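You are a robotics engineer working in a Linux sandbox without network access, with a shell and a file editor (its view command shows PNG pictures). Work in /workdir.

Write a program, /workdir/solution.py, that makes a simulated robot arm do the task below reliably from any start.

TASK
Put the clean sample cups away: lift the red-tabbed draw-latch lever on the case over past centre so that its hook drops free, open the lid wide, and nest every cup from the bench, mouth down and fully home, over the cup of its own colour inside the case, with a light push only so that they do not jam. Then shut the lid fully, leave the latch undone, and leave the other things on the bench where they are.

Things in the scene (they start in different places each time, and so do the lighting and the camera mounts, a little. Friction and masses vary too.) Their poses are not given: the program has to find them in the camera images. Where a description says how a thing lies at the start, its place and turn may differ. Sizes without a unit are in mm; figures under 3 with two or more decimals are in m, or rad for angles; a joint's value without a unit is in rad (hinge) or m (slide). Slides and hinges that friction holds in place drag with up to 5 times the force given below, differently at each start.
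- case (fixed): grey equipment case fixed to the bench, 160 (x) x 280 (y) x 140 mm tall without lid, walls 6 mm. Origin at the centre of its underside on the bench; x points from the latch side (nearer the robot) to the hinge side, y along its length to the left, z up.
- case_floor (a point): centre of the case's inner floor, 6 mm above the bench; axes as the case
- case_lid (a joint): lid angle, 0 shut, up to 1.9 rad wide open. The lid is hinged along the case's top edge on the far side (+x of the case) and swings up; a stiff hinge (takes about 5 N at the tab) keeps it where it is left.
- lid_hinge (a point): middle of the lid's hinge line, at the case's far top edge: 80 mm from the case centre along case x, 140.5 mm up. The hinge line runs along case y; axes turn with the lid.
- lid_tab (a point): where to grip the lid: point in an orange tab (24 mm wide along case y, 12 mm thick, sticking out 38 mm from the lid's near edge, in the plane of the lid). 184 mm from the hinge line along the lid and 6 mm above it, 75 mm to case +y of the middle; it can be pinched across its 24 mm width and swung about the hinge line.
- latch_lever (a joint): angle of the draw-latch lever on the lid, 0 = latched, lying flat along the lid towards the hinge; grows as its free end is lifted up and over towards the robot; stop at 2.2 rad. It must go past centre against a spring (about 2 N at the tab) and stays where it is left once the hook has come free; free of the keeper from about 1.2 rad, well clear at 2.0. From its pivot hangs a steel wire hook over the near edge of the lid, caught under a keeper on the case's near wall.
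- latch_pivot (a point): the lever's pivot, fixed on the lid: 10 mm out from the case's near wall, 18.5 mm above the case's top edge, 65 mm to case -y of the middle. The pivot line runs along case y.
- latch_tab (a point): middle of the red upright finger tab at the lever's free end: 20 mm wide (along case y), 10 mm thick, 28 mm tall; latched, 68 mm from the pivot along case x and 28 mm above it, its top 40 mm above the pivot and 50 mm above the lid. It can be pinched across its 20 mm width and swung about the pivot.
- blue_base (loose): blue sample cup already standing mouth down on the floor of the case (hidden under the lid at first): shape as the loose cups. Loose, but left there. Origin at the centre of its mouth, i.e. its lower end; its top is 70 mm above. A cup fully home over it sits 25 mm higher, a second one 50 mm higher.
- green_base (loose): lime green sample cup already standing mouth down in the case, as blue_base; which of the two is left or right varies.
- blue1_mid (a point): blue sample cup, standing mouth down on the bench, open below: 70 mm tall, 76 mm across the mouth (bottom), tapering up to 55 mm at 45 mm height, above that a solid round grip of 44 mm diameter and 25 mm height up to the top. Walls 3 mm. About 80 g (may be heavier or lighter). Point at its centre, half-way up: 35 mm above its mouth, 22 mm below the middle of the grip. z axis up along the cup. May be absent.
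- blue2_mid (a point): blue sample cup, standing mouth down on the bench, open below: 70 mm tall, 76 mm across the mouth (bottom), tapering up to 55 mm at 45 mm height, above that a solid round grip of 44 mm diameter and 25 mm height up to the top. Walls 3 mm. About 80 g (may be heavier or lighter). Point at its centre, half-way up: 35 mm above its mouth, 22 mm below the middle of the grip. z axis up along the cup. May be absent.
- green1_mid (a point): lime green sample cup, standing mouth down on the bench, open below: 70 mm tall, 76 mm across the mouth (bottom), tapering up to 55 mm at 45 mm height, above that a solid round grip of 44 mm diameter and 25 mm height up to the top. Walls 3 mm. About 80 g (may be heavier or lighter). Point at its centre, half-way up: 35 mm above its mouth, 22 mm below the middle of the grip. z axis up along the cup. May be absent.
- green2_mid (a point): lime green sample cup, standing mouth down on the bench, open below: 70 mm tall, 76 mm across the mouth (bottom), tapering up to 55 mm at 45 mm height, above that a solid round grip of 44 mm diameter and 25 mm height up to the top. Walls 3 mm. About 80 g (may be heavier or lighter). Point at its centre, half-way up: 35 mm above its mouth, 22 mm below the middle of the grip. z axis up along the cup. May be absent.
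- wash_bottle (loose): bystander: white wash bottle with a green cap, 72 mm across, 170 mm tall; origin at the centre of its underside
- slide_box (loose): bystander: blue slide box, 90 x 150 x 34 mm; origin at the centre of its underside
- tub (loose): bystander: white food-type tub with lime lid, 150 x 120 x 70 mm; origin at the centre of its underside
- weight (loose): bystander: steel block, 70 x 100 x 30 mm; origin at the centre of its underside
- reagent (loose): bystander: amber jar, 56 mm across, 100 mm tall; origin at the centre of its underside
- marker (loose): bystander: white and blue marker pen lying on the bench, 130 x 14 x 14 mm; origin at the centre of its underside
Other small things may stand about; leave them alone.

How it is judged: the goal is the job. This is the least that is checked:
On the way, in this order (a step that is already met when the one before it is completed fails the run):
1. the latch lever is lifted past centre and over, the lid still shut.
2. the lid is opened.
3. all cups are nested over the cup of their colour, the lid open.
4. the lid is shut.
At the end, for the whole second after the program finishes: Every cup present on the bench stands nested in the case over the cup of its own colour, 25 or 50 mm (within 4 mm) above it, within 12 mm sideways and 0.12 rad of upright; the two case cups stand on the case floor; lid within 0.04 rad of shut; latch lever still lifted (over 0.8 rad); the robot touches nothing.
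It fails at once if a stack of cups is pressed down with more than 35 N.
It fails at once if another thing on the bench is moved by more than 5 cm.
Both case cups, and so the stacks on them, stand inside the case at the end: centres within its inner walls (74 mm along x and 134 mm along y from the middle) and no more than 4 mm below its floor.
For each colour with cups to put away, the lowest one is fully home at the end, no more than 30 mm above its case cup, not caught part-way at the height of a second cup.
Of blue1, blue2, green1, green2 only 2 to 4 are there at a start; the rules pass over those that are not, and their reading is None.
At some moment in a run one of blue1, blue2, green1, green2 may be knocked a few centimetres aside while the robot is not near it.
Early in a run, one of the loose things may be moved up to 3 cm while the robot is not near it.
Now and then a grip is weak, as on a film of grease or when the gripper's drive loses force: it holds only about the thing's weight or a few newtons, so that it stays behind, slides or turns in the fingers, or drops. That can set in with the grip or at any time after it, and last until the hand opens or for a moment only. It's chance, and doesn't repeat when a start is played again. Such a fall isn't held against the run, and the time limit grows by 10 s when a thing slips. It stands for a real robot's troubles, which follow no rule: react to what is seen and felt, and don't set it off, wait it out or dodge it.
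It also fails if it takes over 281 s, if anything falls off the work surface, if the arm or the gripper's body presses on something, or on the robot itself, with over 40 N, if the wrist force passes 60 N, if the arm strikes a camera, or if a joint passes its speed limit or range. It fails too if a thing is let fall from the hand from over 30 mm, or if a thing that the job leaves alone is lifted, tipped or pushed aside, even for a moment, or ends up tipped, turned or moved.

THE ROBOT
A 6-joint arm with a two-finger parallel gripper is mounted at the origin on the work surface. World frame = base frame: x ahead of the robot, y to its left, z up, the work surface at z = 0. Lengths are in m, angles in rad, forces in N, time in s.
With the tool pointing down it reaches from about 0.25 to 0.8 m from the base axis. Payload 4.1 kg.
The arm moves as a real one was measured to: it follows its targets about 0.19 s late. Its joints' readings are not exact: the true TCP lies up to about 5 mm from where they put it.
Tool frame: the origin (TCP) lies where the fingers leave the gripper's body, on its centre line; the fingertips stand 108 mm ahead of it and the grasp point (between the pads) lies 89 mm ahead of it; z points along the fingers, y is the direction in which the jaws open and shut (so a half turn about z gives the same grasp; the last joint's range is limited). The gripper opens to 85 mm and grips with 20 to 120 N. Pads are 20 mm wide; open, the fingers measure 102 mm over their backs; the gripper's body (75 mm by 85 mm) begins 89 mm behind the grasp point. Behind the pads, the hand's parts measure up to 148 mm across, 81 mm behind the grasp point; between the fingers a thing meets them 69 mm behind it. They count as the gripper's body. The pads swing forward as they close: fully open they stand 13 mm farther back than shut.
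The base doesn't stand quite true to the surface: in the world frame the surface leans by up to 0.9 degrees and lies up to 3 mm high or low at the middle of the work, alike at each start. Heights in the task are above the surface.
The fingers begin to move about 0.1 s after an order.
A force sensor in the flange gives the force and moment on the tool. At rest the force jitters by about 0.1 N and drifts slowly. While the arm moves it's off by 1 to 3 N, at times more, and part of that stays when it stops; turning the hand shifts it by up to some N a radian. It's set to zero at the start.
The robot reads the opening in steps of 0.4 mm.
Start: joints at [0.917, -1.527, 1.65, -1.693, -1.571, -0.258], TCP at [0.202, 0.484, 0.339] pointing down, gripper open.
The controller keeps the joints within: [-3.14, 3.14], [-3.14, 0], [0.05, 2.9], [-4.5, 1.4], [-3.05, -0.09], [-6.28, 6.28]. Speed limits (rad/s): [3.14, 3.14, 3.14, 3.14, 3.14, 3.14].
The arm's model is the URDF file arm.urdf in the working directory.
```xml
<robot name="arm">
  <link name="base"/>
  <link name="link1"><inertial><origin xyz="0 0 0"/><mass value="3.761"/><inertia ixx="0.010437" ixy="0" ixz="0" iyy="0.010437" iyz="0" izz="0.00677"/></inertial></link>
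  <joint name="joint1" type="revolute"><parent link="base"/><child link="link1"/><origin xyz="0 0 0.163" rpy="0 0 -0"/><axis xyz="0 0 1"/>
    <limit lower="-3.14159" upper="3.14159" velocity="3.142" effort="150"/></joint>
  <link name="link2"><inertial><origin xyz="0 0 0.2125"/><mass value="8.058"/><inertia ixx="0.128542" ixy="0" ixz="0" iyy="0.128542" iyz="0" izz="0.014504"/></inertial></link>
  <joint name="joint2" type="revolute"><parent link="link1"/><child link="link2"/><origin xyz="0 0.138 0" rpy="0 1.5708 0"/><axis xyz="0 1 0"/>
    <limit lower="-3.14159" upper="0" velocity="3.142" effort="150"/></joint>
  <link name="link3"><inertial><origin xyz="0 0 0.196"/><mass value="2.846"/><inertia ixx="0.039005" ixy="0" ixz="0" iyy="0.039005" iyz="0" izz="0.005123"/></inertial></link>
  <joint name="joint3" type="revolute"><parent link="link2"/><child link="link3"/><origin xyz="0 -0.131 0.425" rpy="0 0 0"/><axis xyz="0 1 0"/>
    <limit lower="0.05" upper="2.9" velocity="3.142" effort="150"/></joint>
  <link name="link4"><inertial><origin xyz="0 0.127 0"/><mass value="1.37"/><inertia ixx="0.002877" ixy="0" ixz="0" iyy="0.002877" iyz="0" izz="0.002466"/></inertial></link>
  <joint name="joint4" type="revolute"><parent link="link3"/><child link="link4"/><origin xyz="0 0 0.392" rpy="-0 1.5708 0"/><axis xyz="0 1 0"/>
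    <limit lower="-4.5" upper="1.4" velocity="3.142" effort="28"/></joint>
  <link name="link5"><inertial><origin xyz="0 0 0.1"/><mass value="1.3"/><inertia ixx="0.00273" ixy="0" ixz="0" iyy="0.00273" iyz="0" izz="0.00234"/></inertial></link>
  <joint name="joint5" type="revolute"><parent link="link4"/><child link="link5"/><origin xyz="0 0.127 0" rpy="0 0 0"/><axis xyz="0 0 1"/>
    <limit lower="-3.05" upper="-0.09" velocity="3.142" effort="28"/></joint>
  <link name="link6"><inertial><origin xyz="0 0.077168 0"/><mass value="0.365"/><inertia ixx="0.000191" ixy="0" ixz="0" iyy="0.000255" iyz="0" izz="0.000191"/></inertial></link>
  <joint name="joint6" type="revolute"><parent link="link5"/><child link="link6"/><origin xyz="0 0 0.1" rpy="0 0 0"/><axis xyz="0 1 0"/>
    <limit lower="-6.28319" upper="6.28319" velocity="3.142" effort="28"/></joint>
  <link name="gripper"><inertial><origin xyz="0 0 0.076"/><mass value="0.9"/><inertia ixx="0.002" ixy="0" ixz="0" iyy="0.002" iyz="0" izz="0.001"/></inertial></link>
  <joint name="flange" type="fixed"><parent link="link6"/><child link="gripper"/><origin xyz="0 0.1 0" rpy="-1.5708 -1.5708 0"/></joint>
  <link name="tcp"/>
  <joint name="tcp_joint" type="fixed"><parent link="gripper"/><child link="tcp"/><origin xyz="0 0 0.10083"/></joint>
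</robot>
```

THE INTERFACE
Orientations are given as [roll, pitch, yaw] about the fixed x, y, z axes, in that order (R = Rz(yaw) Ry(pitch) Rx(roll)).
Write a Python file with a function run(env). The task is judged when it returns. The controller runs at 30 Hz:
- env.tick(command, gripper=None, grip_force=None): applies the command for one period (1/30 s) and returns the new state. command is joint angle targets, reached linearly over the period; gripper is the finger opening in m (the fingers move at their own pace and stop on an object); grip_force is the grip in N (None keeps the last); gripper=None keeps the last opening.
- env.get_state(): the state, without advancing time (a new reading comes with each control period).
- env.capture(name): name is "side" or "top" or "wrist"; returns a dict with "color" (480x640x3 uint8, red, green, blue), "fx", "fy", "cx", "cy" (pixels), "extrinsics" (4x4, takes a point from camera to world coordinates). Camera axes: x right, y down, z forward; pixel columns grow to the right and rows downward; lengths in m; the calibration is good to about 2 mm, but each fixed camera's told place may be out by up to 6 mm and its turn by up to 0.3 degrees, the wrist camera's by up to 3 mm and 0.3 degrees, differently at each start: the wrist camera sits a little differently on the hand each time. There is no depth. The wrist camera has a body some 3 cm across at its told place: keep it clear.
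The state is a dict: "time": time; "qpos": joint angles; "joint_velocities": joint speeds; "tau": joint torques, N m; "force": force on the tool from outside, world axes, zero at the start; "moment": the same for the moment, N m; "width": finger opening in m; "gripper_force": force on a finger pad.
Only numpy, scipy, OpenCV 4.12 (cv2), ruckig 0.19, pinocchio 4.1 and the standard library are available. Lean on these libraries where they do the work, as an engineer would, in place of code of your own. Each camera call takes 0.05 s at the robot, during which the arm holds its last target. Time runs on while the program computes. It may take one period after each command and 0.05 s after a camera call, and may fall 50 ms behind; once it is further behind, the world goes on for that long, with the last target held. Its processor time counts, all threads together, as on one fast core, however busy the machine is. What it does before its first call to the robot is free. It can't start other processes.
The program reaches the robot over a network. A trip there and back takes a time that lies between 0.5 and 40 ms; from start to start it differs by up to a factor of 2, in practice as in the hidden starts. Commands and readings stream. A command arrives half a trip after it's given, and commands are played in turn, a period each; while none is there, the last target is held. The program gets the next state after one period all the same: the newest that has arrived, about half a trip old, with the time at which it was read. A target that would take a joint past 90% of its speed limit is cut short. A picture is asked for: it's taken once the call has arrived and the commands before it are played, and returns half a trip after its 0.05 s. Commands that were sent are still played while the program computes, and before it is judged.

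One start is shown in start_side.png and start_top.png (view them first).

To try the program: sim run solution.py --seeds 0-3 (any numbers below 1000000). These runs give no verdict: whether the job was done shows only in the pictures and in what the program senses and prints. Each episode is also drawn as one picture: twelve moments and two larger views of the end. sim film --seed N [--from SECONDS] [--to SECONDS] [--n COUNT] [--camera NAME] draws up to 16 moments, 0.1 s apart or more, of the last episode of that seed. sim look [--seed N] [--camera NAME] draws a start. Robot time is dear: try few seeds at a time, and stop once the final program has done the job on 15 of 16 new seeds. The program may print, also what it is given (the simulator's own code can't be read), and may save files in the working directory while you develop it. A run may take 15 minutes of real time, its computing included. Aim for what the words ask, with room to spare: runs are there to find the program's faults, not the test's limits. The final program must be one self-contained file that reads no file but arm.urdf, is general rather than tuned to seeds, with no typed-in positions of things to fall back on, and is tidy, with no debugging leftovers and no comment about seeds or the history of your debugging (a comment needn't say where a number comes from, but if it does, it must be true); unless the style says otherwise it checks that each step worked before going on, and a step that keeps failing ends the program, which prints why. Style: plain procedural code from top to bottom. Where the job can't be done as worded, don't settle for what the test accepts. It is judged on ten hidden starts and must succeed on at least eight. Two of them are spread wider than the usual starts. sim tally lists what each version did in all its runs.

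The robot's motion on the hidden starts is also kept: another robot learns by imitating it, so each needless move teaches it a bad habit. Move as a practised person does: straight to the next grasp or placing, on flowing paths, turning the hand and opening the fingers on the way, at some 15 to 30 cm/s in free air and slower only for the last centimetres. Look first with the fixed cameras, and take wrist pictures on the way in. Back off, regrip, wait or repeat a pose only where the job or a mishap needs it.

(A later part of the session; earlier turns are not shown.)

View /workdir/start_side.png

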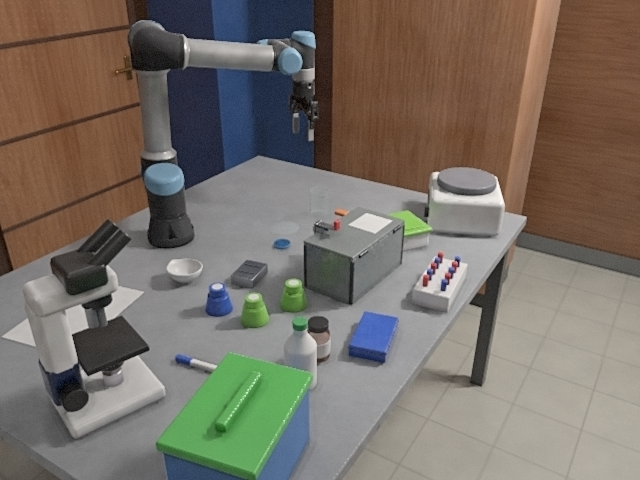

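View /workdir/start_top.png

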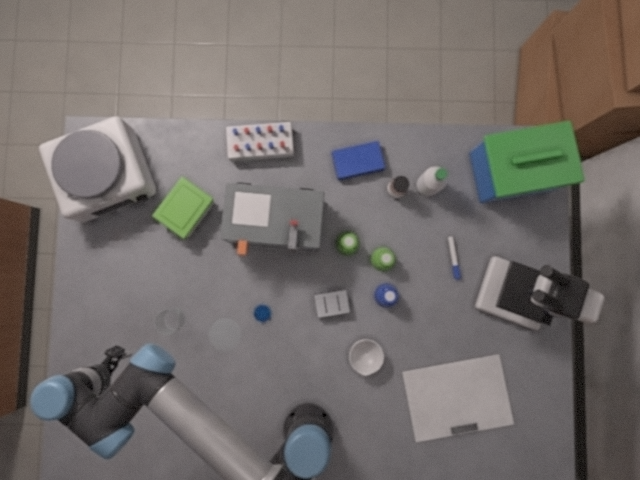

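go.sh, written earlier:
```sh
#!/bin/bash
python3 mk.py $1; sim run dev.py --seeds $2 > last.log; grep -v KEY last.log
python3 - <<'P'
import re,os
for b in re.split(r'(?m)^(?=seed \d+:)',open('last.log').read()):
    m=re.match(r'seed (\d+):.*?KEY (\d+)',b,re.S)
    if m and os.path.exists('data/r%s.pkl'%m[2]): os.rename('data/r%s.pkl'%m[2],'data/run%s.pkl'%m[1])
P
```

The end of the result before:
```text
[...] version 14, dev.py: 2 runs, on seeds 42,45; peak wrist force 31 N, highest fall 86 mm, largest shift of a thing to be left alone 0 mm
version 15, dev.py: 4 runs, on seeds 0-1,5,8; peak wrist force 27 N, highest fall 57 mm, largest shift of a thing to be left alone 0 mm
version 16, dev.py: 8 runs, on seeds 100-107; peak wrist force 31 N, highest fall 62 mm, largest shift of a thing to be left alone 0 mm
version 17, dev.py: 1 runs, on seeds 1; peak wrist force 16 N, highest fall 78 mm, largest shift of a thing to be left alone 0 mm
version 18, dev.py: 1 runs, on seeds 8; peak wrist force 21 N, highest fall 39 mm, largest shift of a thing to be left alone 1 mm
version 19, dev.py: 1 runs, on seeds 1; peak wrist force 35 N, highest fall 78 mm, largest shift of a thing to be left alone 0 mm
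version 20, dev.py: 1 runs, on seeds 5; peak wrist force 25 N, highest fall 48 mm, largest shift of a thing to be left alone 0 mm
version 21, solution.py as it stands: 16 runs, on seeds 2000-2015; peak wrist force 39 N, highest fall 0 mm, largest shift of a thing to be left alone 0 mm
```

```bash
cd /workdir && cat f1.log | head -50; python3 - <<'E'
import cv2,glob,numpy as np
fs=sorted(glob.glob('pics/film_95_20*.png'))+sorted(glob.glob('pics/film_103_20*.png'))
print(len(fs),cv2.imread(fs[0]).shape)
E
sim film --help 2>&1 | head -20
```

View /workdir/pics/film_95_2004.png

```text
seed 2000: ran (37.88 s, 0.06 s of it while the program computed)
  peaks (forces smoothed over 0.04 s; joint_speed as a share of its limit): {'wrist_N': 24.01, 'joint_speed': 0.43}
  printed:
    done: 2 cups nested, lid shut, latch undone
seed 2001: ran (37.18 s, 0.06 s of it while the program computed)
  peaks (forces smoothed over 0.04 s; joint_speed as a share of its limit): {'wrist_N': 27.95, 'joint_speed': 0.29}
  printed:
    done: 2 cups nested, lid shut, latch undone
seed 2002: ran (45.52 s, 0.08 s of it while the program computed)
  peaks (forces smoothed over 0.04 s; joint_speed as a share of its limit): {'wrist_N': 23.67, 'joint_speed': 0.44}
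  printed:
    done: 3 cups nested, lid shut, latch undone
seed 2003: ran (38.33 s, 0.05 s of it while the program computed)
  peaks (forces smoothed over 0.04 s; joint_speed as a share of its limit): {'wrist_N': 39.18, 'joint_speed': 0.31}
  printed:
    done: 2 cups nested, lid shut, latch undone
seed 2004: ran (56.15 s, 0.06 s of it while the program computed)
  peaks (forces smoothed over 0.04 s; joint_speed as a share of its limit): {'wrist_N': 30.81, 'joint_speed': 0.43}
  printed:
    the blue cup slipped from the fingers
    done: 4 cups nested, lid shut, latch undone
seed 2005: ran (42.44 s, 0.05 s of it while the program computed)
  peaks (forces smoothed over 0.04 s; joint_speed as a share of its limit): {'wrist_N': 28.57, 'joint_speed': 0.27}
  printed:
    the green cup slipped from the fingers
    done: 2 cups nested, lid shut, latch undone
seed 2006: ran (43.89 s, 0.05 s of it while the program computed)
  peaks (forces smoothed over 0.04 s; joint_speed as a share of its limit): {'wrist_N': 26.9, 'joint_speed': 0.27}
  printed:
    done: 3 cups nested, lid shut, latch undone
seed 2007: ran (44.67 s, 0.05 s of it while the program computed)
  peaks (forces smoothed over 0.04 s; joint_speed as a share of its limit): {'wrist_N': 28.32, 'joint_speed': 0.31}
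  printed:
    done: 3 cups nested, lid shut, latch undone
seed 2000 drawn, picture: /workdir/pics/film_95_2000.png
seed 2001 drawn, picture: /workdir/pics/film_95_2001.png
seed 2002 drawn, picture: /workdir/pics/film_95_2002.png
seed 2003 drawn, picture: /workdir/pics/film_95_2003.png
seed 2004 drawn, picture: /workdir/pics/film_95_2004.png
seed 2005 drawn, picture: /workdir/pics/film_95_2005.png
seed 2006 drawn, picture: /workdir/pics/film_95_2006.png
seed 2007 drawn, picture: /workdir/pics/film_95_2007.png
8 run
16 (1125, 1200, 3)
usage: sim film [-h] [--seed SEED] [--from START] [--to STOP] [--n N]
                [--camera CAMERA]

options:
  -h, --help       show this help message and exit
  --seed SEED
  --from START
  --to STOP
  --n N
  --camera CAMERA
```

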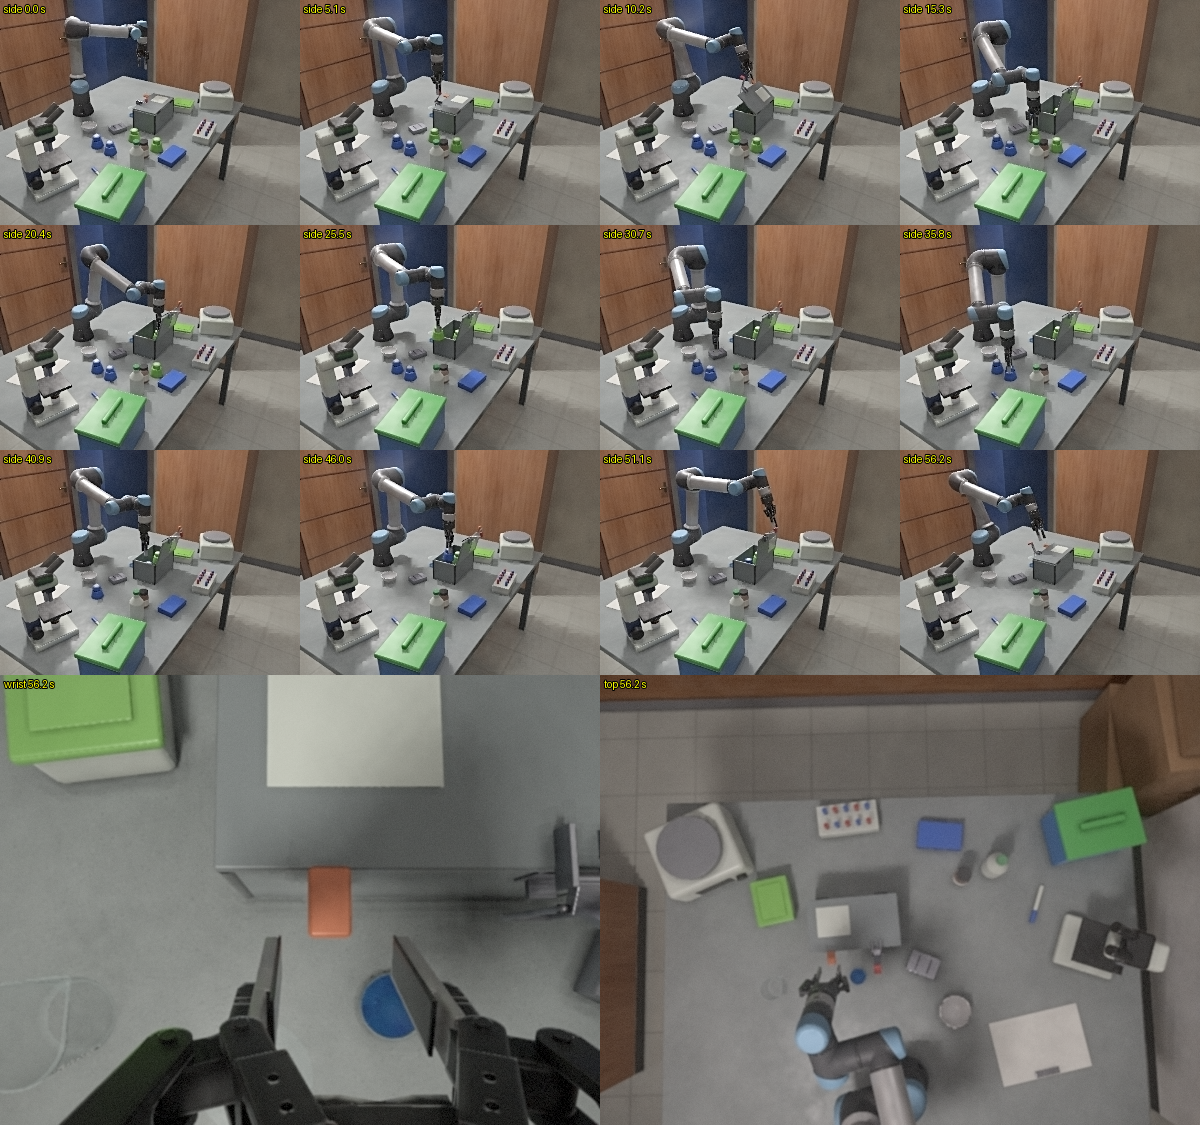

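```bash
cd /workdir && python3 - <<'E'
import cv2,glob,numpy as np
fs=sorted(glob.glob('pics/film_95_20*.png'))+sorted(glob.glob('pics/film_103_20*.png'))
T=[]
for f in fs:
    im=cv2.imread(f)
    t=im[675+100:675+420,600+100:600+520].copy()
    cv2.putText(t,f[-8:-4],(5,20),0,0.7,(0,255,255),2);T.append(t)
cv2.imwrite('pics/ends.png',np.vstack([np.hstack(T[i:i+4]) for i in range(0,16,4)]))
E
sim film --seed 2004 --from 48 --to 50 --n 2 --camera top; sim film --seed 2003 --from 29 --to 32 --n 4 --camera side
```

View /workdir/pics/ends.png

```text
picture: /workdir/pics/part_3_2004.png
picture: /workdir/pics/part_4_2003.png
```

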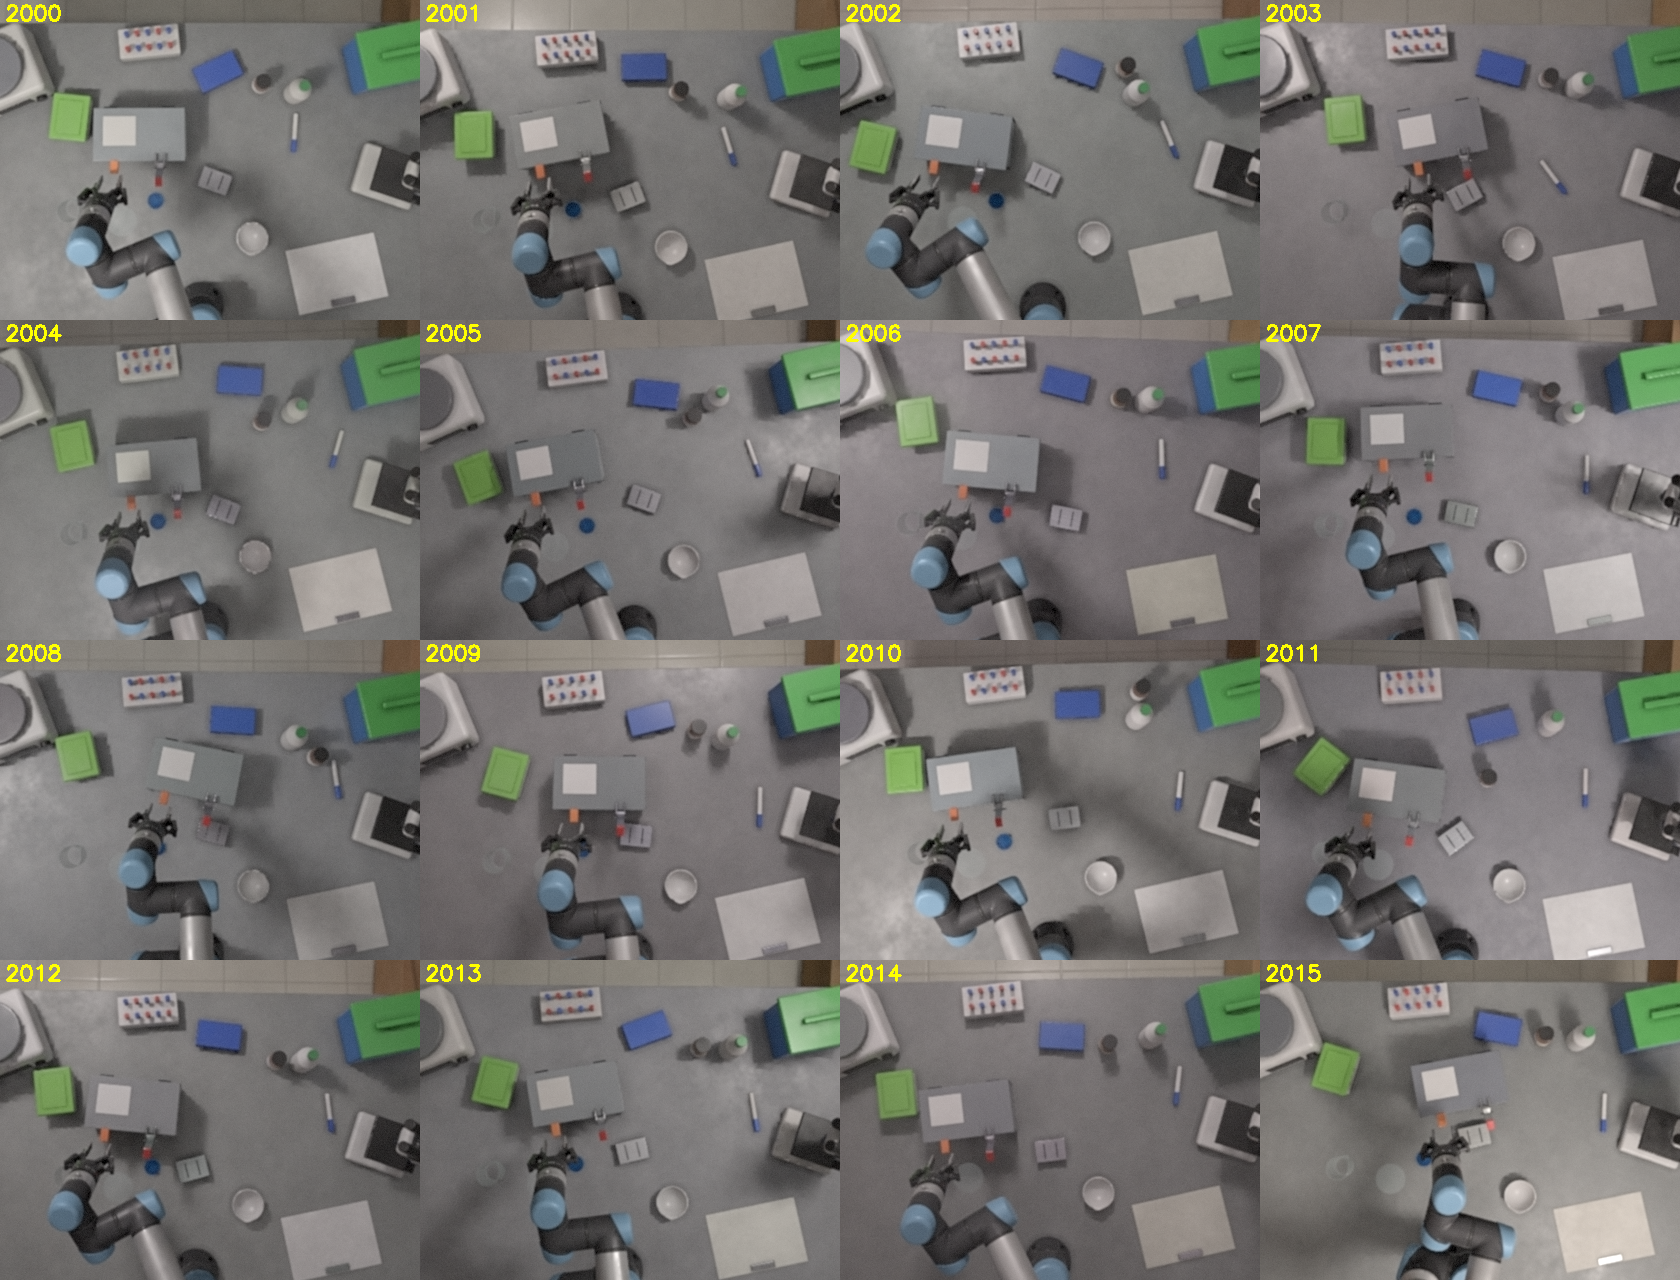

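```bash
cd /workdir && cat f1.log f2.log | grep -oP 'seed \K\d+: ran \([\d.]+' | sed 's/: ran (/ /' | while read s t; do a=$(python3 -c "print($t-6.2)"); b=$(python3 -c "print($t-5.6)"); sim film --seed $s --from $a --to $b --n 1 --camera top; done | tee parts.log; python3 -c "
import cv2
print(cv2.imread(open('/workdir/parts.log').read().split()[1]).shape)"
```

```text
picture: /workdir/pics/part_5_2000.png
picture: /workdir/pics/part_6_2001.png
picture: /workdir/pics/part_7_2002.png
picture: /workdir/pics/part_8_2003.png
picture: /workdir/pics/part_9_2004.png
picture: /workdir/pics/part_10_2005.png
picture: /workdir/pics/part_11_2006.png
picture: /workdir/pics/part_12_2007.png
picture: /workdir/pics/part_13_2008.png
picture: /workdir/pics/part_14_2009.png
picture: /workdir/pics/part_15_2010.png
picture: /workdir/pics/part_16_2011.png
picture: /workdir/pics/part_17_2012.png
picture: /workdir/pics/part_18_2013.png
picture: /workdir/pics/part_19_2014.png
picture: /workdir/pics/part_20_2015.png
(450, 1200, 3)
```

```bash
cd /workdir && python3 - <<'E'
import cv2,numpy as np
T=[]
for f in open('parts.log').read().split()[1::2]:
    im=cv2.imread(f); t=cv2.resize(im[170:330,180:390],None,fx=2,fy=2,interpolation=cv2.INTER_CUBIC)
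    cv2.putText(t,f[-8:-4],(5,20),0,0.7,(0,255,255),2);T.append(t)
cv2.imwrite('pics/stacks.png',np.vstack([np.hstack(T[i:i+4]) for i in range(0,16,4)]))
E
```

View /workdir/pics/stacks.png

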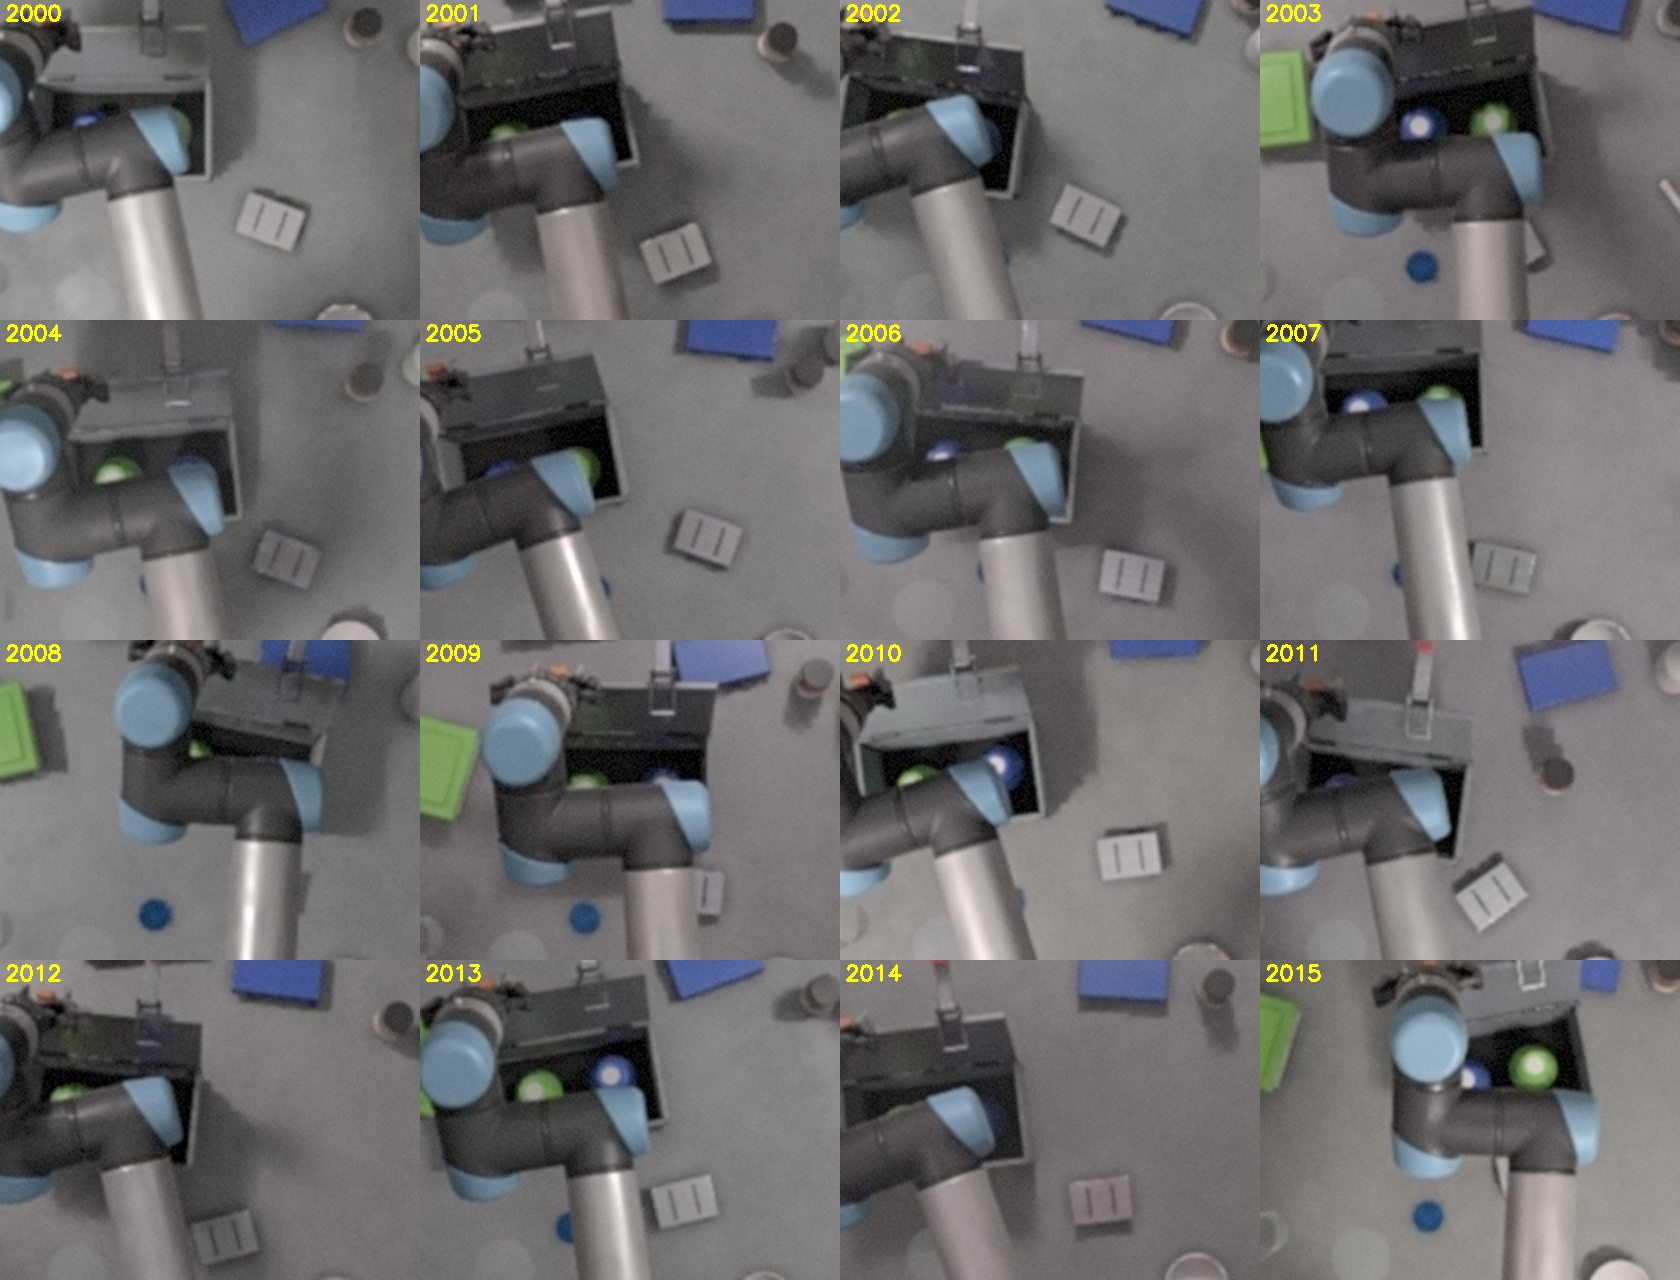

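```bash
cd /workdir && cat f1.log f2.log | grep -oP 'seed \K\d+: ran \([\d.]+' | sed 's/: ran (/ /' | while read s t; do a=$(python3 -c "print($t-7.6)"); b=$(python3 -c "print($t-7.1)"); sim film --seed $s --from $a --to $b --n 2 --camera wrist; done > parts.log; python3 - <<'E'
import cv2,numpy as np
T=[]
for f in open('parts.log').read().split()[1::2]:
    im=cv2.imread(f); t=cv2.resize(im[:450,:600],(420,315))
    cv2.putText(t,f[-8:-4],(5,40),0,0.7,(0,255,255),2);T.append(t)
cv2.imwrite('pics/stacks.png',np.vstack([np.hstack(T[i:i+4]) for i in range(0,16,4)]))
E
```

View /workdir/pics/stacks.png

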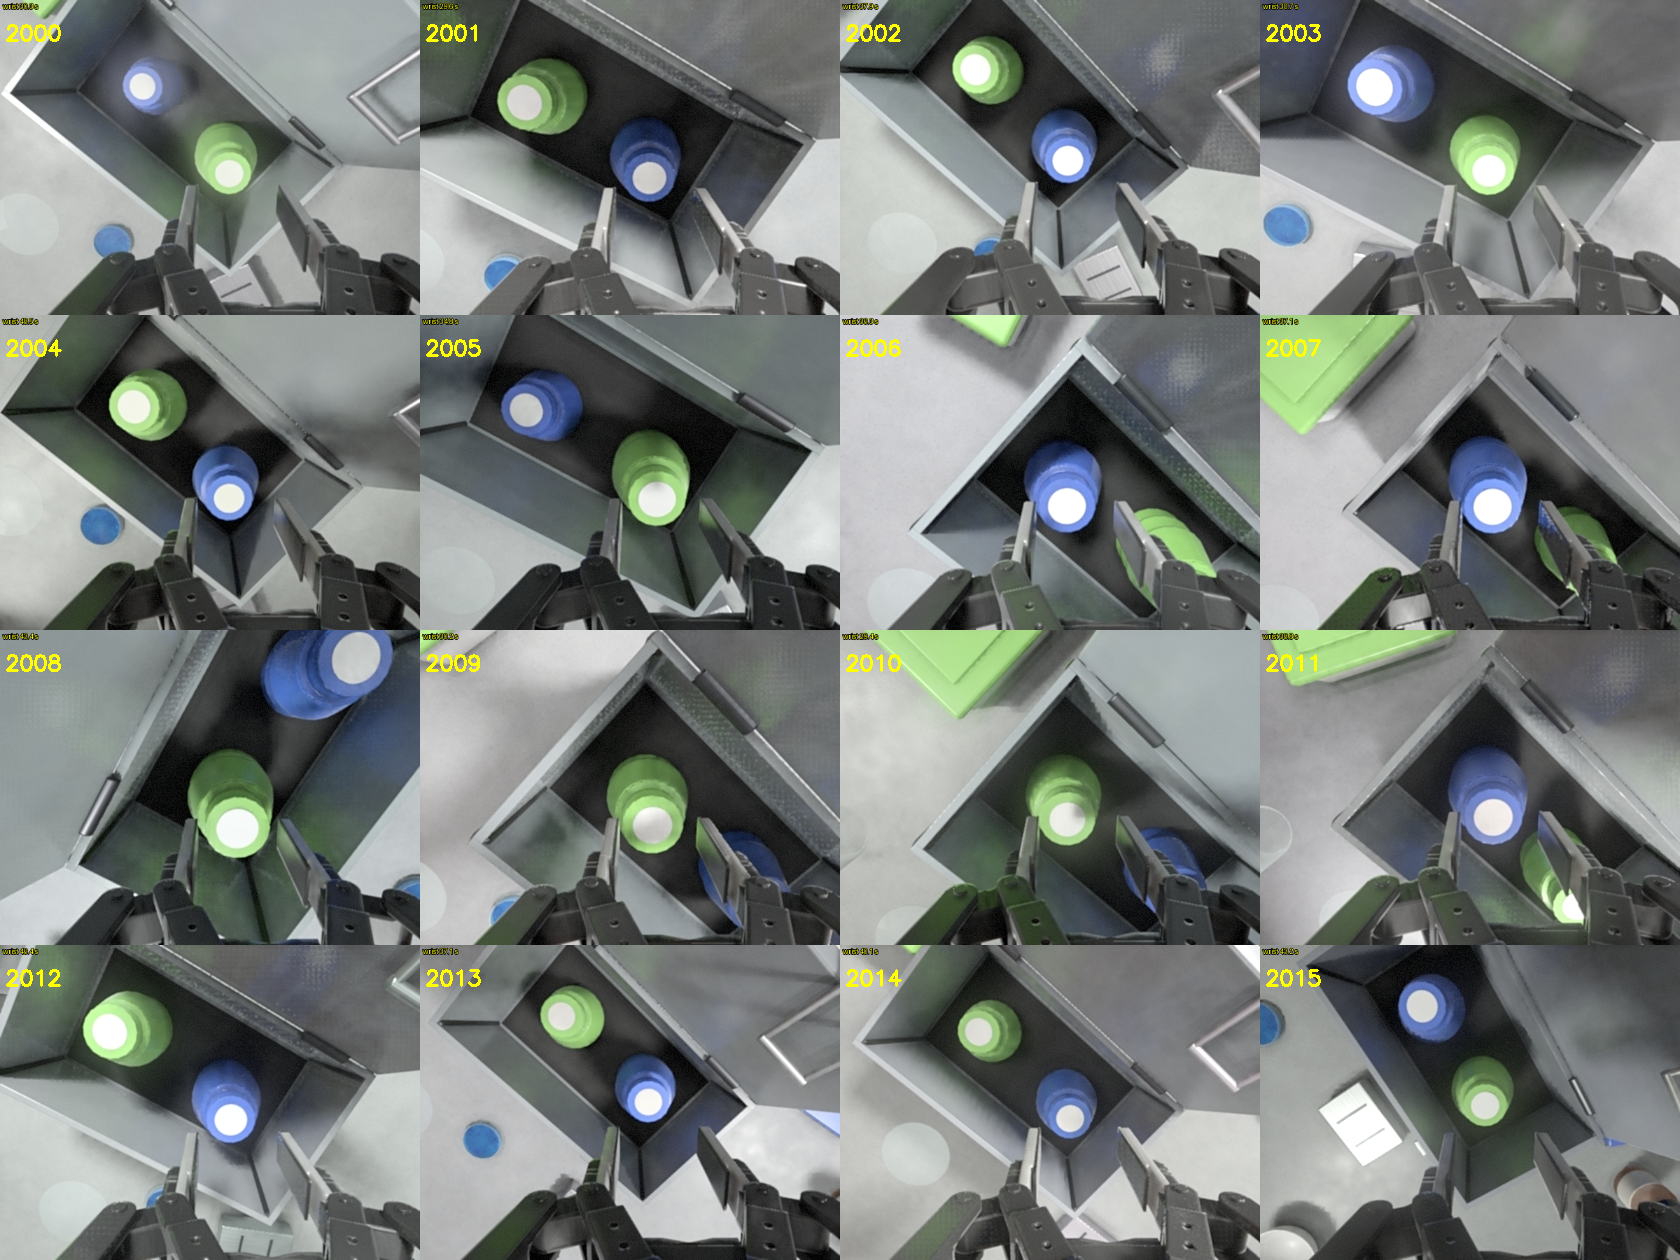

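```bash
cd /workdir && cat go.sh; ls -t | head -40; ls -t rec* log* 2>/dev/null | head -30
```

```text
#!/bin/bash
python3 mk.py $1; sim run dev.py --seeds $2 > last.log; grep -v KEY last.log
python3 - <<'P'
import re,os
for b in re.split(r'(?m)^(?=seed \d+:)',open('last.log').read()):
    m=re.match(r'seed (\d+):.*?KEY (\d+)',b,re.S)
    if m and os.path.exists('data/r%s.pkl'%m[2]): os.rename('data/r%s.pkl'%m[2],'data/run%s.pkl'%m[1])
P
parts.log
pics
f2.log
f1.log
data
last.log
dev.py
solution.py
mk.py
free.py
t13.py
t12.py
t11.py
t10.py
sp.py
t9.py
tr2.py
tr.py
weak.py
t8.py
p4.py
p3.py
t7.py
t6.py
p2.py
t5.py
t4.py
cupsee.py
p1.py
sh.py
go.sh
t3.py
t2.py
core.py
ex1.py
t1.py
grab.log
grab.py
arm.urdf
start_side.png
```

```bash
cd /workdir && cat mk.py; cat tr.py; ls -lt data | head -20; grep -n "^def " solution.py
```

```text
# builds dev.py = program + recorder (+ staged mishaps given in MISHAP)
import sys,os
src=open(sys.argv[1]).read()
open('dev.py','w').write(src+'''
_run=run
MISHAP=%r
def run(env):
    import pickle,types,builtins
    L=[];P=[];G=globals();M=dict(open=0,n=0,todo=None);rng=np.random.default_rng()
    def tick(q,g=None,f=None):
        if M['todo'] is not None and M['todo'](): M['todo']=None;M['open']=9;pr('STAGED slip at',pose_at(env.get_state()['qpos']))
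        if M['open']>0 and g==0: M['open']-=1;g=M['w']
        s=env.tick(q,g,f);L.append((np.array(q),g,f,s));return s
    def capture(n):
        c=env.capture(n);P.append((n,env.get_state()['time'],c));return c
    def pr(*a): builtins.print('[%%.1f]'%%env.get_state()['time'],*a)
    G['print']=pr
    def spy(name,show):
        f=G[name]
        def g(*a,**k): r=f(*a,**k);pr(name,show(a,r));return r
        G[name]=g
    spy('part_angle',lambda a,r:r);spy('lid_gap',lambda a,r:r);spy('fit_cup',lambda a,r:r);spy('stray_spot',lambda a,r:r);spy('sight_stacks',lambda a,r:{k:(round(float(v),4),to_case(a[1]['case'],a[1]['stacks'][k])[:2]*1e3) for k,v in r.items()});spy('refine_case',lambda a,r:r*1e3)
    H=[]
    f0=G['held_top']
    def held(*a): r=f0(*a);H.append(r);return r
    G['held_top']=held
    f1=G['nest']
    def nest(robot,scene,cup):
        home=scene['stacks'][cup['colour']]+NEST_STEP*UP;M['n']+=1;t0=env.get_state()['time']
        if 'drop' in MISHAP and M['n']<=3 and not cup.get('was'):
            cup['was']=1;p0=hand_at(robot);fr=rng.uniform(.0,.9);M['w']=.046
            M['todo']=lambda: apart(pose_at(robot['q']),p0)>fr*apart(home,p0) and robot['opening']==0 and pose_at(robot['q'])[2]>p0[2]+.02
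        if 'tip' in MISHAP and not cup.get('was') and M['n']<=3:
            cup['was']=1;c=scene['case'];p=np.array([*to_world(c,[rng.uniform(-.06,.0),-.14-rng.uniform(.018,.034),.26]),c[3],0]);carry(robot,scene,cup,p);arrive(robot,.002);pr('STAGED tip');let_go(robot,.06);return False
        if 'wrong' in MISHAP and M['n']==1:
            o=scene['stacks'][[c for c in COLOURS if c!=cup['colour']][0]];carry(robot,scene,cup,np.array([*o[:2],.2,scene['case'][3]+.7,0]));arrive(robot,.002);pr('STAGED wrong stack');let_go(robot,.06);return False
        if 'late' in MISHAP and not cup.get('was'):
            cup['was']=1;M['w']=.046;z=home[2]+rng.uniform(.03,.12);M['todo']=lambda: apart(pose_at(robot['q']),home)<rng.uniform(.005,.02) and pose_at(robot['q'])[2]<z
        if 'miss' in MISHAP and not cup.get('was'): cup['was']=1;scene['stacks'][cup['colour']][:2]+=turn(0,0,rng.uniform(0,6.3))[:2,0]*rng.uniform(.008,.022)
        k=len(L);r=f1(robot,scene,cup);M['todo']=None
        if r: pr('nested',cup['colour'],'top-home',None if H[-1] is None else (hand_at(robot)+H[-1]-home)*1e3,'in hand',None if H[-2] is None else H[-2]*1e3,'Fz %%.0f'%%(max(x[3]['force'][2] for x in L[k+20:])-np.median([x[3]['force'][2] for x in L[-30:]])),'yaw %%.2f tilt %%.1f'%%(aim(robot)[3]-scene['case'][3],aim(robot)[4]))
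        return r
    G['nest']=nest
    f2=G['swing'];done=set()
    def swing(robot,case,part,a,b):
        if 'tab' in MISHAP and (part['name'],b) not in done:
            done.add((part['name'],b));at=a+(b-a)*rng.uniform(.05,.9);M['w']=.03
            M['todo']=lambda: robot['opening']==0 and np.linalg.norm(pose_at(robot['q'])[:3]-tab_pose(case,part,at)[:3])<.012
        f2(robot,case,part,a,b);M['todo']=None
    G['swing']=swing
    np.set_printoptions(precision=3,suppress=True,linewidth=160)
    key='%%08d'%%np.random.default_rng().integers(1e8);builtins.print('KEY',key)
    try: _run(types.SimpleNamespace(tick=tick,capture=capture,get_state=env.get_state))
    finally: pickle.dump((L,P),open('data/r%%s.pkl'%%key,'wb'))
'''%os.environ.get('MISHAP',''))
import sys,pickle
exec(open('solution.py').read())
np.set_printoptions(precision=1,suppress=True,linewidth=160)
L,P=pickle.load(open('data/run%s.pkl'%sys.argv[1],'rb'));a,b,k=map(float,sys.argv[2:5])
for q,g,f,s in [x for x in L if a<=x[3]['time']<=b][::int(k)]:
    p=pose_at(s['qpos']);print('%.2f'%s['time'],p[:3]*1000,'%.2f %.2f'%tuple(p[3:]),'err',(pose_at(q)-p)[:3]*1000,'F',s['force'],'w %.1f g %.0f'%(s['width']*1000,s['gripper_force']))
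total 915556
-rw-r--r-- 1 agent agent 26673951 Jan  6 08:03 run5.pkl
-rw-r--r-- 1 agent agent 22765401 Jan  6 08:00 run1.pkl
-rw-r--r-- 1 agent agent 27612655 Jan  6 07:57 run8.pkl
-rw-r--r-- 1 agent agent 27509103 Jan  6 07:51 run106.pkl
-rw-r--r-- 1 agent agent 17084354 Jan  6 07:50 run107.pkl
-rw-r--r-- 1 agent agent 25629834 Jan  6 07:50 run104.pkl
-rw-r--r-- 1 agent agent 20891339 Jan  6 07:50 run105.pkl
-rw-r--r-- 1 agent agent 24708822 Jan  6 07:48 run102.pkl
-rw-r--r-- 1 agent agent 20936177 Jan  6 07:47 run101.pkl
-rw-r--r-- 1 agent agent 17105212 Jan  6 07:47 run100.pkl
-rw-r--r-- 1 agent agent 17087352 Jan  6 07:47 run103.pkl
-rw-r--r-- 1 agent agent 35217659 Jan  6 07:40 run0.pkl
-rw-r--r-- 1 agent agent 35143644 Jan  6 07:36 run42.pkl
-rw-r--r-- 1 agent agent 24702287 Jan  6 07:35 run45.pkl
-rw-r--r-- 1 agent agent 34205493 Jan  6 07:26 run40.pkl
-rw-r--r-- 1 agent agent 20912587 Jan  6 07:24 run43.pkl
-rw-r--r-- 1 agent agent 13256416 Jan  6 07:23 run44.pkl
-rw-r--r-- 1 agent agent 27505006 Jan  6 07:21 run26.pkl
-rw-r--r-- 1 agent agent 33221069 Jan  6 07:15 run38.pkl
62:def give_up(why):
66:def wrap(angle):
70:def turn(roll, pitch, yaw):
74:def apart(one, other):
79:def nearest(points, place, within):
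85:def to_world(case, points):
90:def to_case(case, points):
94:def in_case(case, point):
98:def on_part(case, part, angle, points):
103:def hand_axes(pose):
107:def shifted(pose, by):
111:def raised(pose, by):
115:def backed(pose, distance):
120:def tcp_frame(q):
125:def pose_at(q):
131:def joints_for(pose, q):
147:def aim(robot):
152:def hand_at(robot):
156:def force(robot, periods=2):
160:def step(robot, pose):
171:def halt(robot):
179:def move(robot, goal, speed, until=None):
190:def travel(robot, route, until=None):
194:def arrive(robot, within):
202:def wait(robot, seconds):
207:def close_on(robot, width, grip):
219:def let_go(robot, opening):
229:def white_balanced(image):
239:def look(robot, camera):
247:def project(shot, points):
253:def at_height(shot, pixels, z):
261:def along_sight(shot, point, z):
266:def plan_view(shot, centre, span, cell):
275:def channels(image):
279:def tint(image, colour):
291:def paleness(image, colour):
297:def blobs(strength, least):
311:def extent(pixels):
316:def middle(pixels):
320:def roundness(shade, radius, clear):
331:def edge_offsets(shot, shade, points, outward, slack):
340:def mount_correction(shot, q):
362:def tab_pixels(shot, case, part, angle):
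367:def tab_outline(shot, case, part, angle, slack):
377:def find_case(top):
396:def refine_case(shot, case):
424:def part_angle(shot, case, part):
436:def lid_gap(first_side, side, case):
446:def find_tops(shot, colour, centre, span):
465:def measure_top(shot, colour, rough):
480:def sight_cup(shot, colour, expected, within):
486:def held_top(robot, colour):
495:def find_tall_things(top, centre, cups):
514:def survey(top, scene, centre, span):
538:def sight_stacks(shot, scene):
554:def cup_picture(shot, top, axis, shrink=1):
568:def covered_by(shot, tops, grow):
577:def standing(scene, but, colours=COLOURS):
583:def lookalikes(scene, colour):
590:def stray_spot(top, scene, cup):
602:def fit_cup(shots, scene, cup, spot):
637:def solids(scene, but=None):
658:def hand_balls(poses, loaded):
674:def gaps(boxes, poses, loaded=False):
683:def stances_round(case, point, tilts):
687:def best_stance(robot, boxes, stances, costs):
705:def best_route(boxes, case, start, end, loaded=False):
736:def go_to(robot, scene, pose, but=None):
741:def tab_pose(case, part, angle):
748:def swing(robot, case, part, start, end):
789:def set_part(robot, case, part, angle, end, slack):
820:def lookout(case, x, y):
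825:def is_empty(robot):
829:def plan_pick(robot, scene, cup):
837:def pick(robot, scene, cup):
865:def carry(robot, scene, cup, goal):
876:def set_down(robot, seat):
886:def nest(robot, scene, cup):
916:def stand_up(robot, scene, cup, axis):
950:def find_again(robot, scene, cup):
1010:def put_away(robot, scene, cup):
1031:def do_job(env):
1105:def run(env):
```

```bash
cd /workdir && python3 - <<'E'
import pickle,numpy as np
exec(open('solution.py').read())
np.set_printoptions(precision=0,suppress=True,linewidth=160)
for n in range(100,108):
    L,P=pickle.load(open(f'data/run{n}.pkl','rb'))
    F=np.array([x[3]['force'] for x in L]);T=np.array([x[3]['time'] for x in L]);N=np.linalg.norm(F,axis=1)
    M=N.copy();out=[]
    for k in range(3):
        i=M.argmax();out.append('t%.1f/%.0f |F|%.0f F%s w%.0f z%.0f'%(T[i],T[-1],N[i],F[i],L[i][3]['width']*1e3,pose_at(L[i][3]['qpos'])[2]*1e3));M[abs(T-T[i])<2]=0
    print(n,' ; '.join(out))
E
sed -n 745,915p solution.py
```

```text
100 t35.1/36 |F|28 F[-16.  -2.  23.] w22 z149 ; t31.8/36 |F|21 F[ 3. 20.  2.] w23 z330 ; t5.8/36 |F|19 F[-4. -3. 19.] w19 z231
101 t45.3/46 |F|29 F[-13.  -2.  26.] w22 z151 ; t5.7/46 |F|16 F[-0.  2. 16.] w18 z230 ; t43.3/46 |F|16 F[ 4.  1. 16.] w22 z321
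102 t51.5/53 |F|27 F[-12.  -1.  24.] w22 z150 ; t8.9/53 |F|18 F[-6. 16.  7.] w23 z149 ; t6.2/53 |F|14 F[13.  4. -6.] w19 z212
103 t33.9/35 |F|33 F[-16.  -8.  28.] w22 z150 ; t9.6/35 |F|18 F[-15.  -6.  -7.] w22 z192 ; t23.6/35 |F|14 F[-3.  2. 14.] w42 z72
104 t51.5/53 |F|27 F[-13.  -3.  24.] w22 z152 ; t5.9/53 |F|15 F[-3. -0. 15.] w19 z229 ; t9.9/53 |F|13 F[-12.   0.  -4.] w22 z199
105 t42.2/43 |F|35 F[-17.  -0.  30.] w22 z149 ; t9.3/43 |F|20 F[-10.  13.  13.] w23 z148 ; t28.0/43 |F|15 F[-3.  1. 15.] w42 z101
106 t54.2/55 |F|34 F[-18.  -5.  29.] w22 z152 ; t9.4/55 |F|20 F[-10. -12.  12.] w23 z150 ; t6.2/55 |F|18 F[-0. -5. 17.] w19 z229
107 t33.7/35 |F|31 F[-20.   1.  24.] w22 z152 ; t10.3/35 |F|17 F[-17.   1.  -4.] w22 z193 ; t6.3/35 |F|15 F[-4.  2. 14.] w19 z230
    return np.array([*on_part(case, part, angle, part["pinch"]), case[3], tilt])


def swing(robot, case, part, start, end):
    """Pinch the tab, coming from just behind it, and swing it round, letting it turn between the pads."""
    width = part["size"][1]
    move(robot, backed(tab_pose(case, part, start), 0.015), NEAR)
    move(robot, tab_pose(case, part, start), SLOW)
    arrive(robot, 0.004)
    rest = force(robot, 4)
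    if not close_on(robot, width, part["grip"]):
        print(f"the fingers missed the {part['name']}'s tab")
        return
    sideways = turn(0, 0, case[3])[:, 1]
    pivot = to_world(case, part["pivot"])
    way = np.sign(end - start)
    angle, yielded, drags = start, np.zeros(2), []
    while way * (end - angle) > 0:
        # Ease off towards the end; a shutting lid creeps onto its seat.
        pace = max((end - angle) / 0.2, 0.2) if way > 0 else max((angle - 0.01) / 0.15, 0.06)
        angle += way * DT * part["rate"] * min(pace, abs(angle - start) / 0.1 + 0.4, 1)
        pose = tab_pose(case, part, angle)
        outward = (pose[:3] - pivot) / np.linalg.norm(pose[:3] - pivot)
        step(robot, shifted(pose, (yielded + [part["roll"] * (angle - start), 0]) @ [outward, sideways]))
        if robot["state"]["width"] < width - 0.007:
            print(f"the {part['name']}'s tab slipped from the fingers")
            halt(robot)
            return
        # Yield to forces across the arc. The drag along it sets the grip, and tells when a stop is met.
        spoke = (hand_at(robot) - pivot) / np.linalg.norm(hand_at(robot) - pivot)
        load = force(robot) - rest
        across = np.array([spoke @ load, sideways @ load])
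        give = np.sign(across) * np.clip(np.abs(across) - 2.5, 0, 25) * 0.0003 * DT
        yielded += give
        robot["trail"][:, :3] += give @ [spoke, sideways]
        drags.append(-way * part["sense"] * np.cross(sideways, spoke) @ load)
        robot["grip"] = float(np.clip(2 * np.median(drags), part["grip"], 50))
        near_stop = angle < 0.03 if way < 0 else angle > part["stop"] - 0.25
        if drags[-1] > 38 or (near_stop and len(drags) > 10 and drags[-1] > np.median(drags) + 5):
            halt(robot)
            return
    arrive(robot, 0.003)


def set_part(robot, case, part, angle, end, slack):
    """Swing the part from its angle to within slack of the end and let go, taking hold again if it stays behind.

    Returns the angle reached, with the open fingers still round the tab or just clear of it.
    """
    for _ in range(TRIES):
        swing(robot, case, part, angle, end)
        let_go(robot, TAB_OPENING)
        angle = part_angle(look(robot, "wrist"), case, part)
        if angle is not None and abs(angle - max(end, 0)) < slack:
            return angle
        # From straight behind, the camera looks along the tab's path; from one side it can tell the angle.
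        move(robot, backed(aim(robot), 0.07), NEAR)
        for aside in ([-0.03, 0.06, 0], [0, -0.03, 0.08]):
            move(robot, shifted(aim(robot), turn(0, 0, case[3]) @ aside), NEAR)
            arrive(robot, 0.003)
            angle = part_angle(look(robot, "wrist"), case, part)
            if angle is not None:
                break
        else:
            give_up(f"the {part['name']}'s tab is not to be seen")
        if abs(angle - max(end, 0)) < slack:
            return angle
        print(f"the {part['name']} stands at {angle:.2f} rad: taking hold again")
        above = backed(tab_pose(case, part, angle), 0.06)
        height = max(above[2], aim(robot)[2])
        travel(robot, [raised(aim(robot), height - aim(robot)[2]), raised(above, height - above[2]), above])
    give_up(f"the {part['name']} would not go to {max(end, 0):.2f} rad")


# ================================================================ cups
def lookout(case, x, y):
    """A pose from which the wrist camera looks down on that place in the case's frame, clear of the fingers."""
    return np.array([*to_world(case, [x - 0.04, y, 0.28]), case[3], 0])


def is_empty(robot):
    return robot["state"]["width"] < CUP_WIDTH - 0.008


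def plan_pick(robot, scene, cup):
    """The pose for grasping the upright cup, and the way to a pose above it."""
    boxes = solids(scene, cup)
    stances = stances_round(scene["case"], cup["top"] - HOLD_DEPTH * UP, (0, -0.2))
    grasp = best_stance(robot, boxes, stances, 3 * np.abs(stances[:, 4]))
    return grasp, best_route(boxes, scene["case"], aim(robot), raised(grasp, 0.06))


def pick(robot, scene, cup):
    """Go to the upright cup, sighting it on the way in, and grip it. False if it isn't there or isn't gripped."""
    robot["opening"] = CUP_OPENING
    grasp, route = plan_pick(robot, scene, cup)
    travel(robot, route)
    for within in (0.06, 0.003):
        arrive(robot, within)
        shot = look(robot, "wrist")
        top = sight_cup(shot, cup["colour"], cup["top"], 0.07)
        if top is not None:
            break
    else:
        print(f"the {cup['colour']} cup is not where it was")
        return False
    moved, cup["sighted"] = apart(top, cup["top"]), True
    cup["top"] = along_sight(shot, top, (top[2] + cup["top"][2]) / 2)
    grasp[:3] = cup["top"] - HOLD_DEPTH * UP
    if moved > 0.025:
        print(f"the {cup['colour']} cup has moved by {moved * 1000:.0f} mm")
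        grasp, route = plan_pick(robot, scene, cup)
        travel(robot, route)
    move(robot, raised(grasp, 0.04), NEAR)
    move(robot, raised(grasp, 0.012), NEAR)
    move(robot, grasp, SLOW)
    arrive(robot, 0.004)
    return close_on(robot, CUP_WIDTH, CUP_GRIP)


def carry(robot, scene, cup, goal):
    """Lift the held cup and take it to the goal. False if it leaves the fingers."""
    lifted = raised(aim(robot), 0.05)
    route = best_route(solids(scene, cup), scene["case"], lifted, goal, loaded=True)
    if move(robot, lifted, 0.18, is_empty) or travel(robot, route, is_empty):
        print(f"the {cup['colour']} cup slipped from the fingers")
        robot["trail"][:] = BLEND @ robot["trail"]
        return False
    return True


def set_down(robot, seat):
    """Lower the held cup to the seat, ever more slowly, until a light push meets something."""
    rest = force(robot, 4)[2]
    for height, speed, push in ((0.055, 0.18, 6), (0.02, 0.09, 5), (0.004, 0.04, 4), (-0.014, 0.01, 3)):
        if aim(robot)[2] > seat[2] + height and move(robot, raised(seat, height), speed,
                                                     lambda robot: is_empty(robot) or force(robot)[2] - rest > push):
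            break
    halt(robot)


def nest(robot, scene, cup):
    """Carry the held cup to the stack of its colour and push it lightly home. False if it left the fingers."""
    colour, case = cup["colour"], scene["case"]
    tilt = aim(robot)[4]
    for _ in range(TRIES):
        home = scene["stacks"][colour] + NEST_STEP * UP
        seat = best_stance(robot, solids(scene, cup), stances_round(case, home - HOLD_DEPTH * UP, [tilt]), 0)
        if not carry(robot, scene, cup, raised(seat, 0.095)):
            return False
        arrive(robot, 0.06)
        in_hand = held_top(robot, colour)
        if in_hand is not None:
            seat[:3] = home - in_hand
        set_down(robot, seat)
        if is_empty(robot):
            print(f"the {colour} cup slipped from the fingers")
            return False
        in_hand = held_top(robot, colour)
        top = hand_at(robot) + (HOLD_DEPTH * UP if in_hand is None else in_hand)
        if -0.016 < top[2] - home[2] < 0.009:
            scene["stacks"][colour][:2] = top[:2]
            return True
        print(f"the {colour} cup stopped {(top[2] - home[2]) * 1000:.0f} mm from home: looking at the stack again")
        if not carry(robot, scene, cup, lookout(case, -0.02, to_case(case, home)[1]) + [0, 0, 0, 0, tilt]):
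            return False
        arrive(robot, 0.003)
        sight_stacks(look(robot, "wrist"), scene)
    give_up(f"the {colour} cup would not go home on its stack")
```

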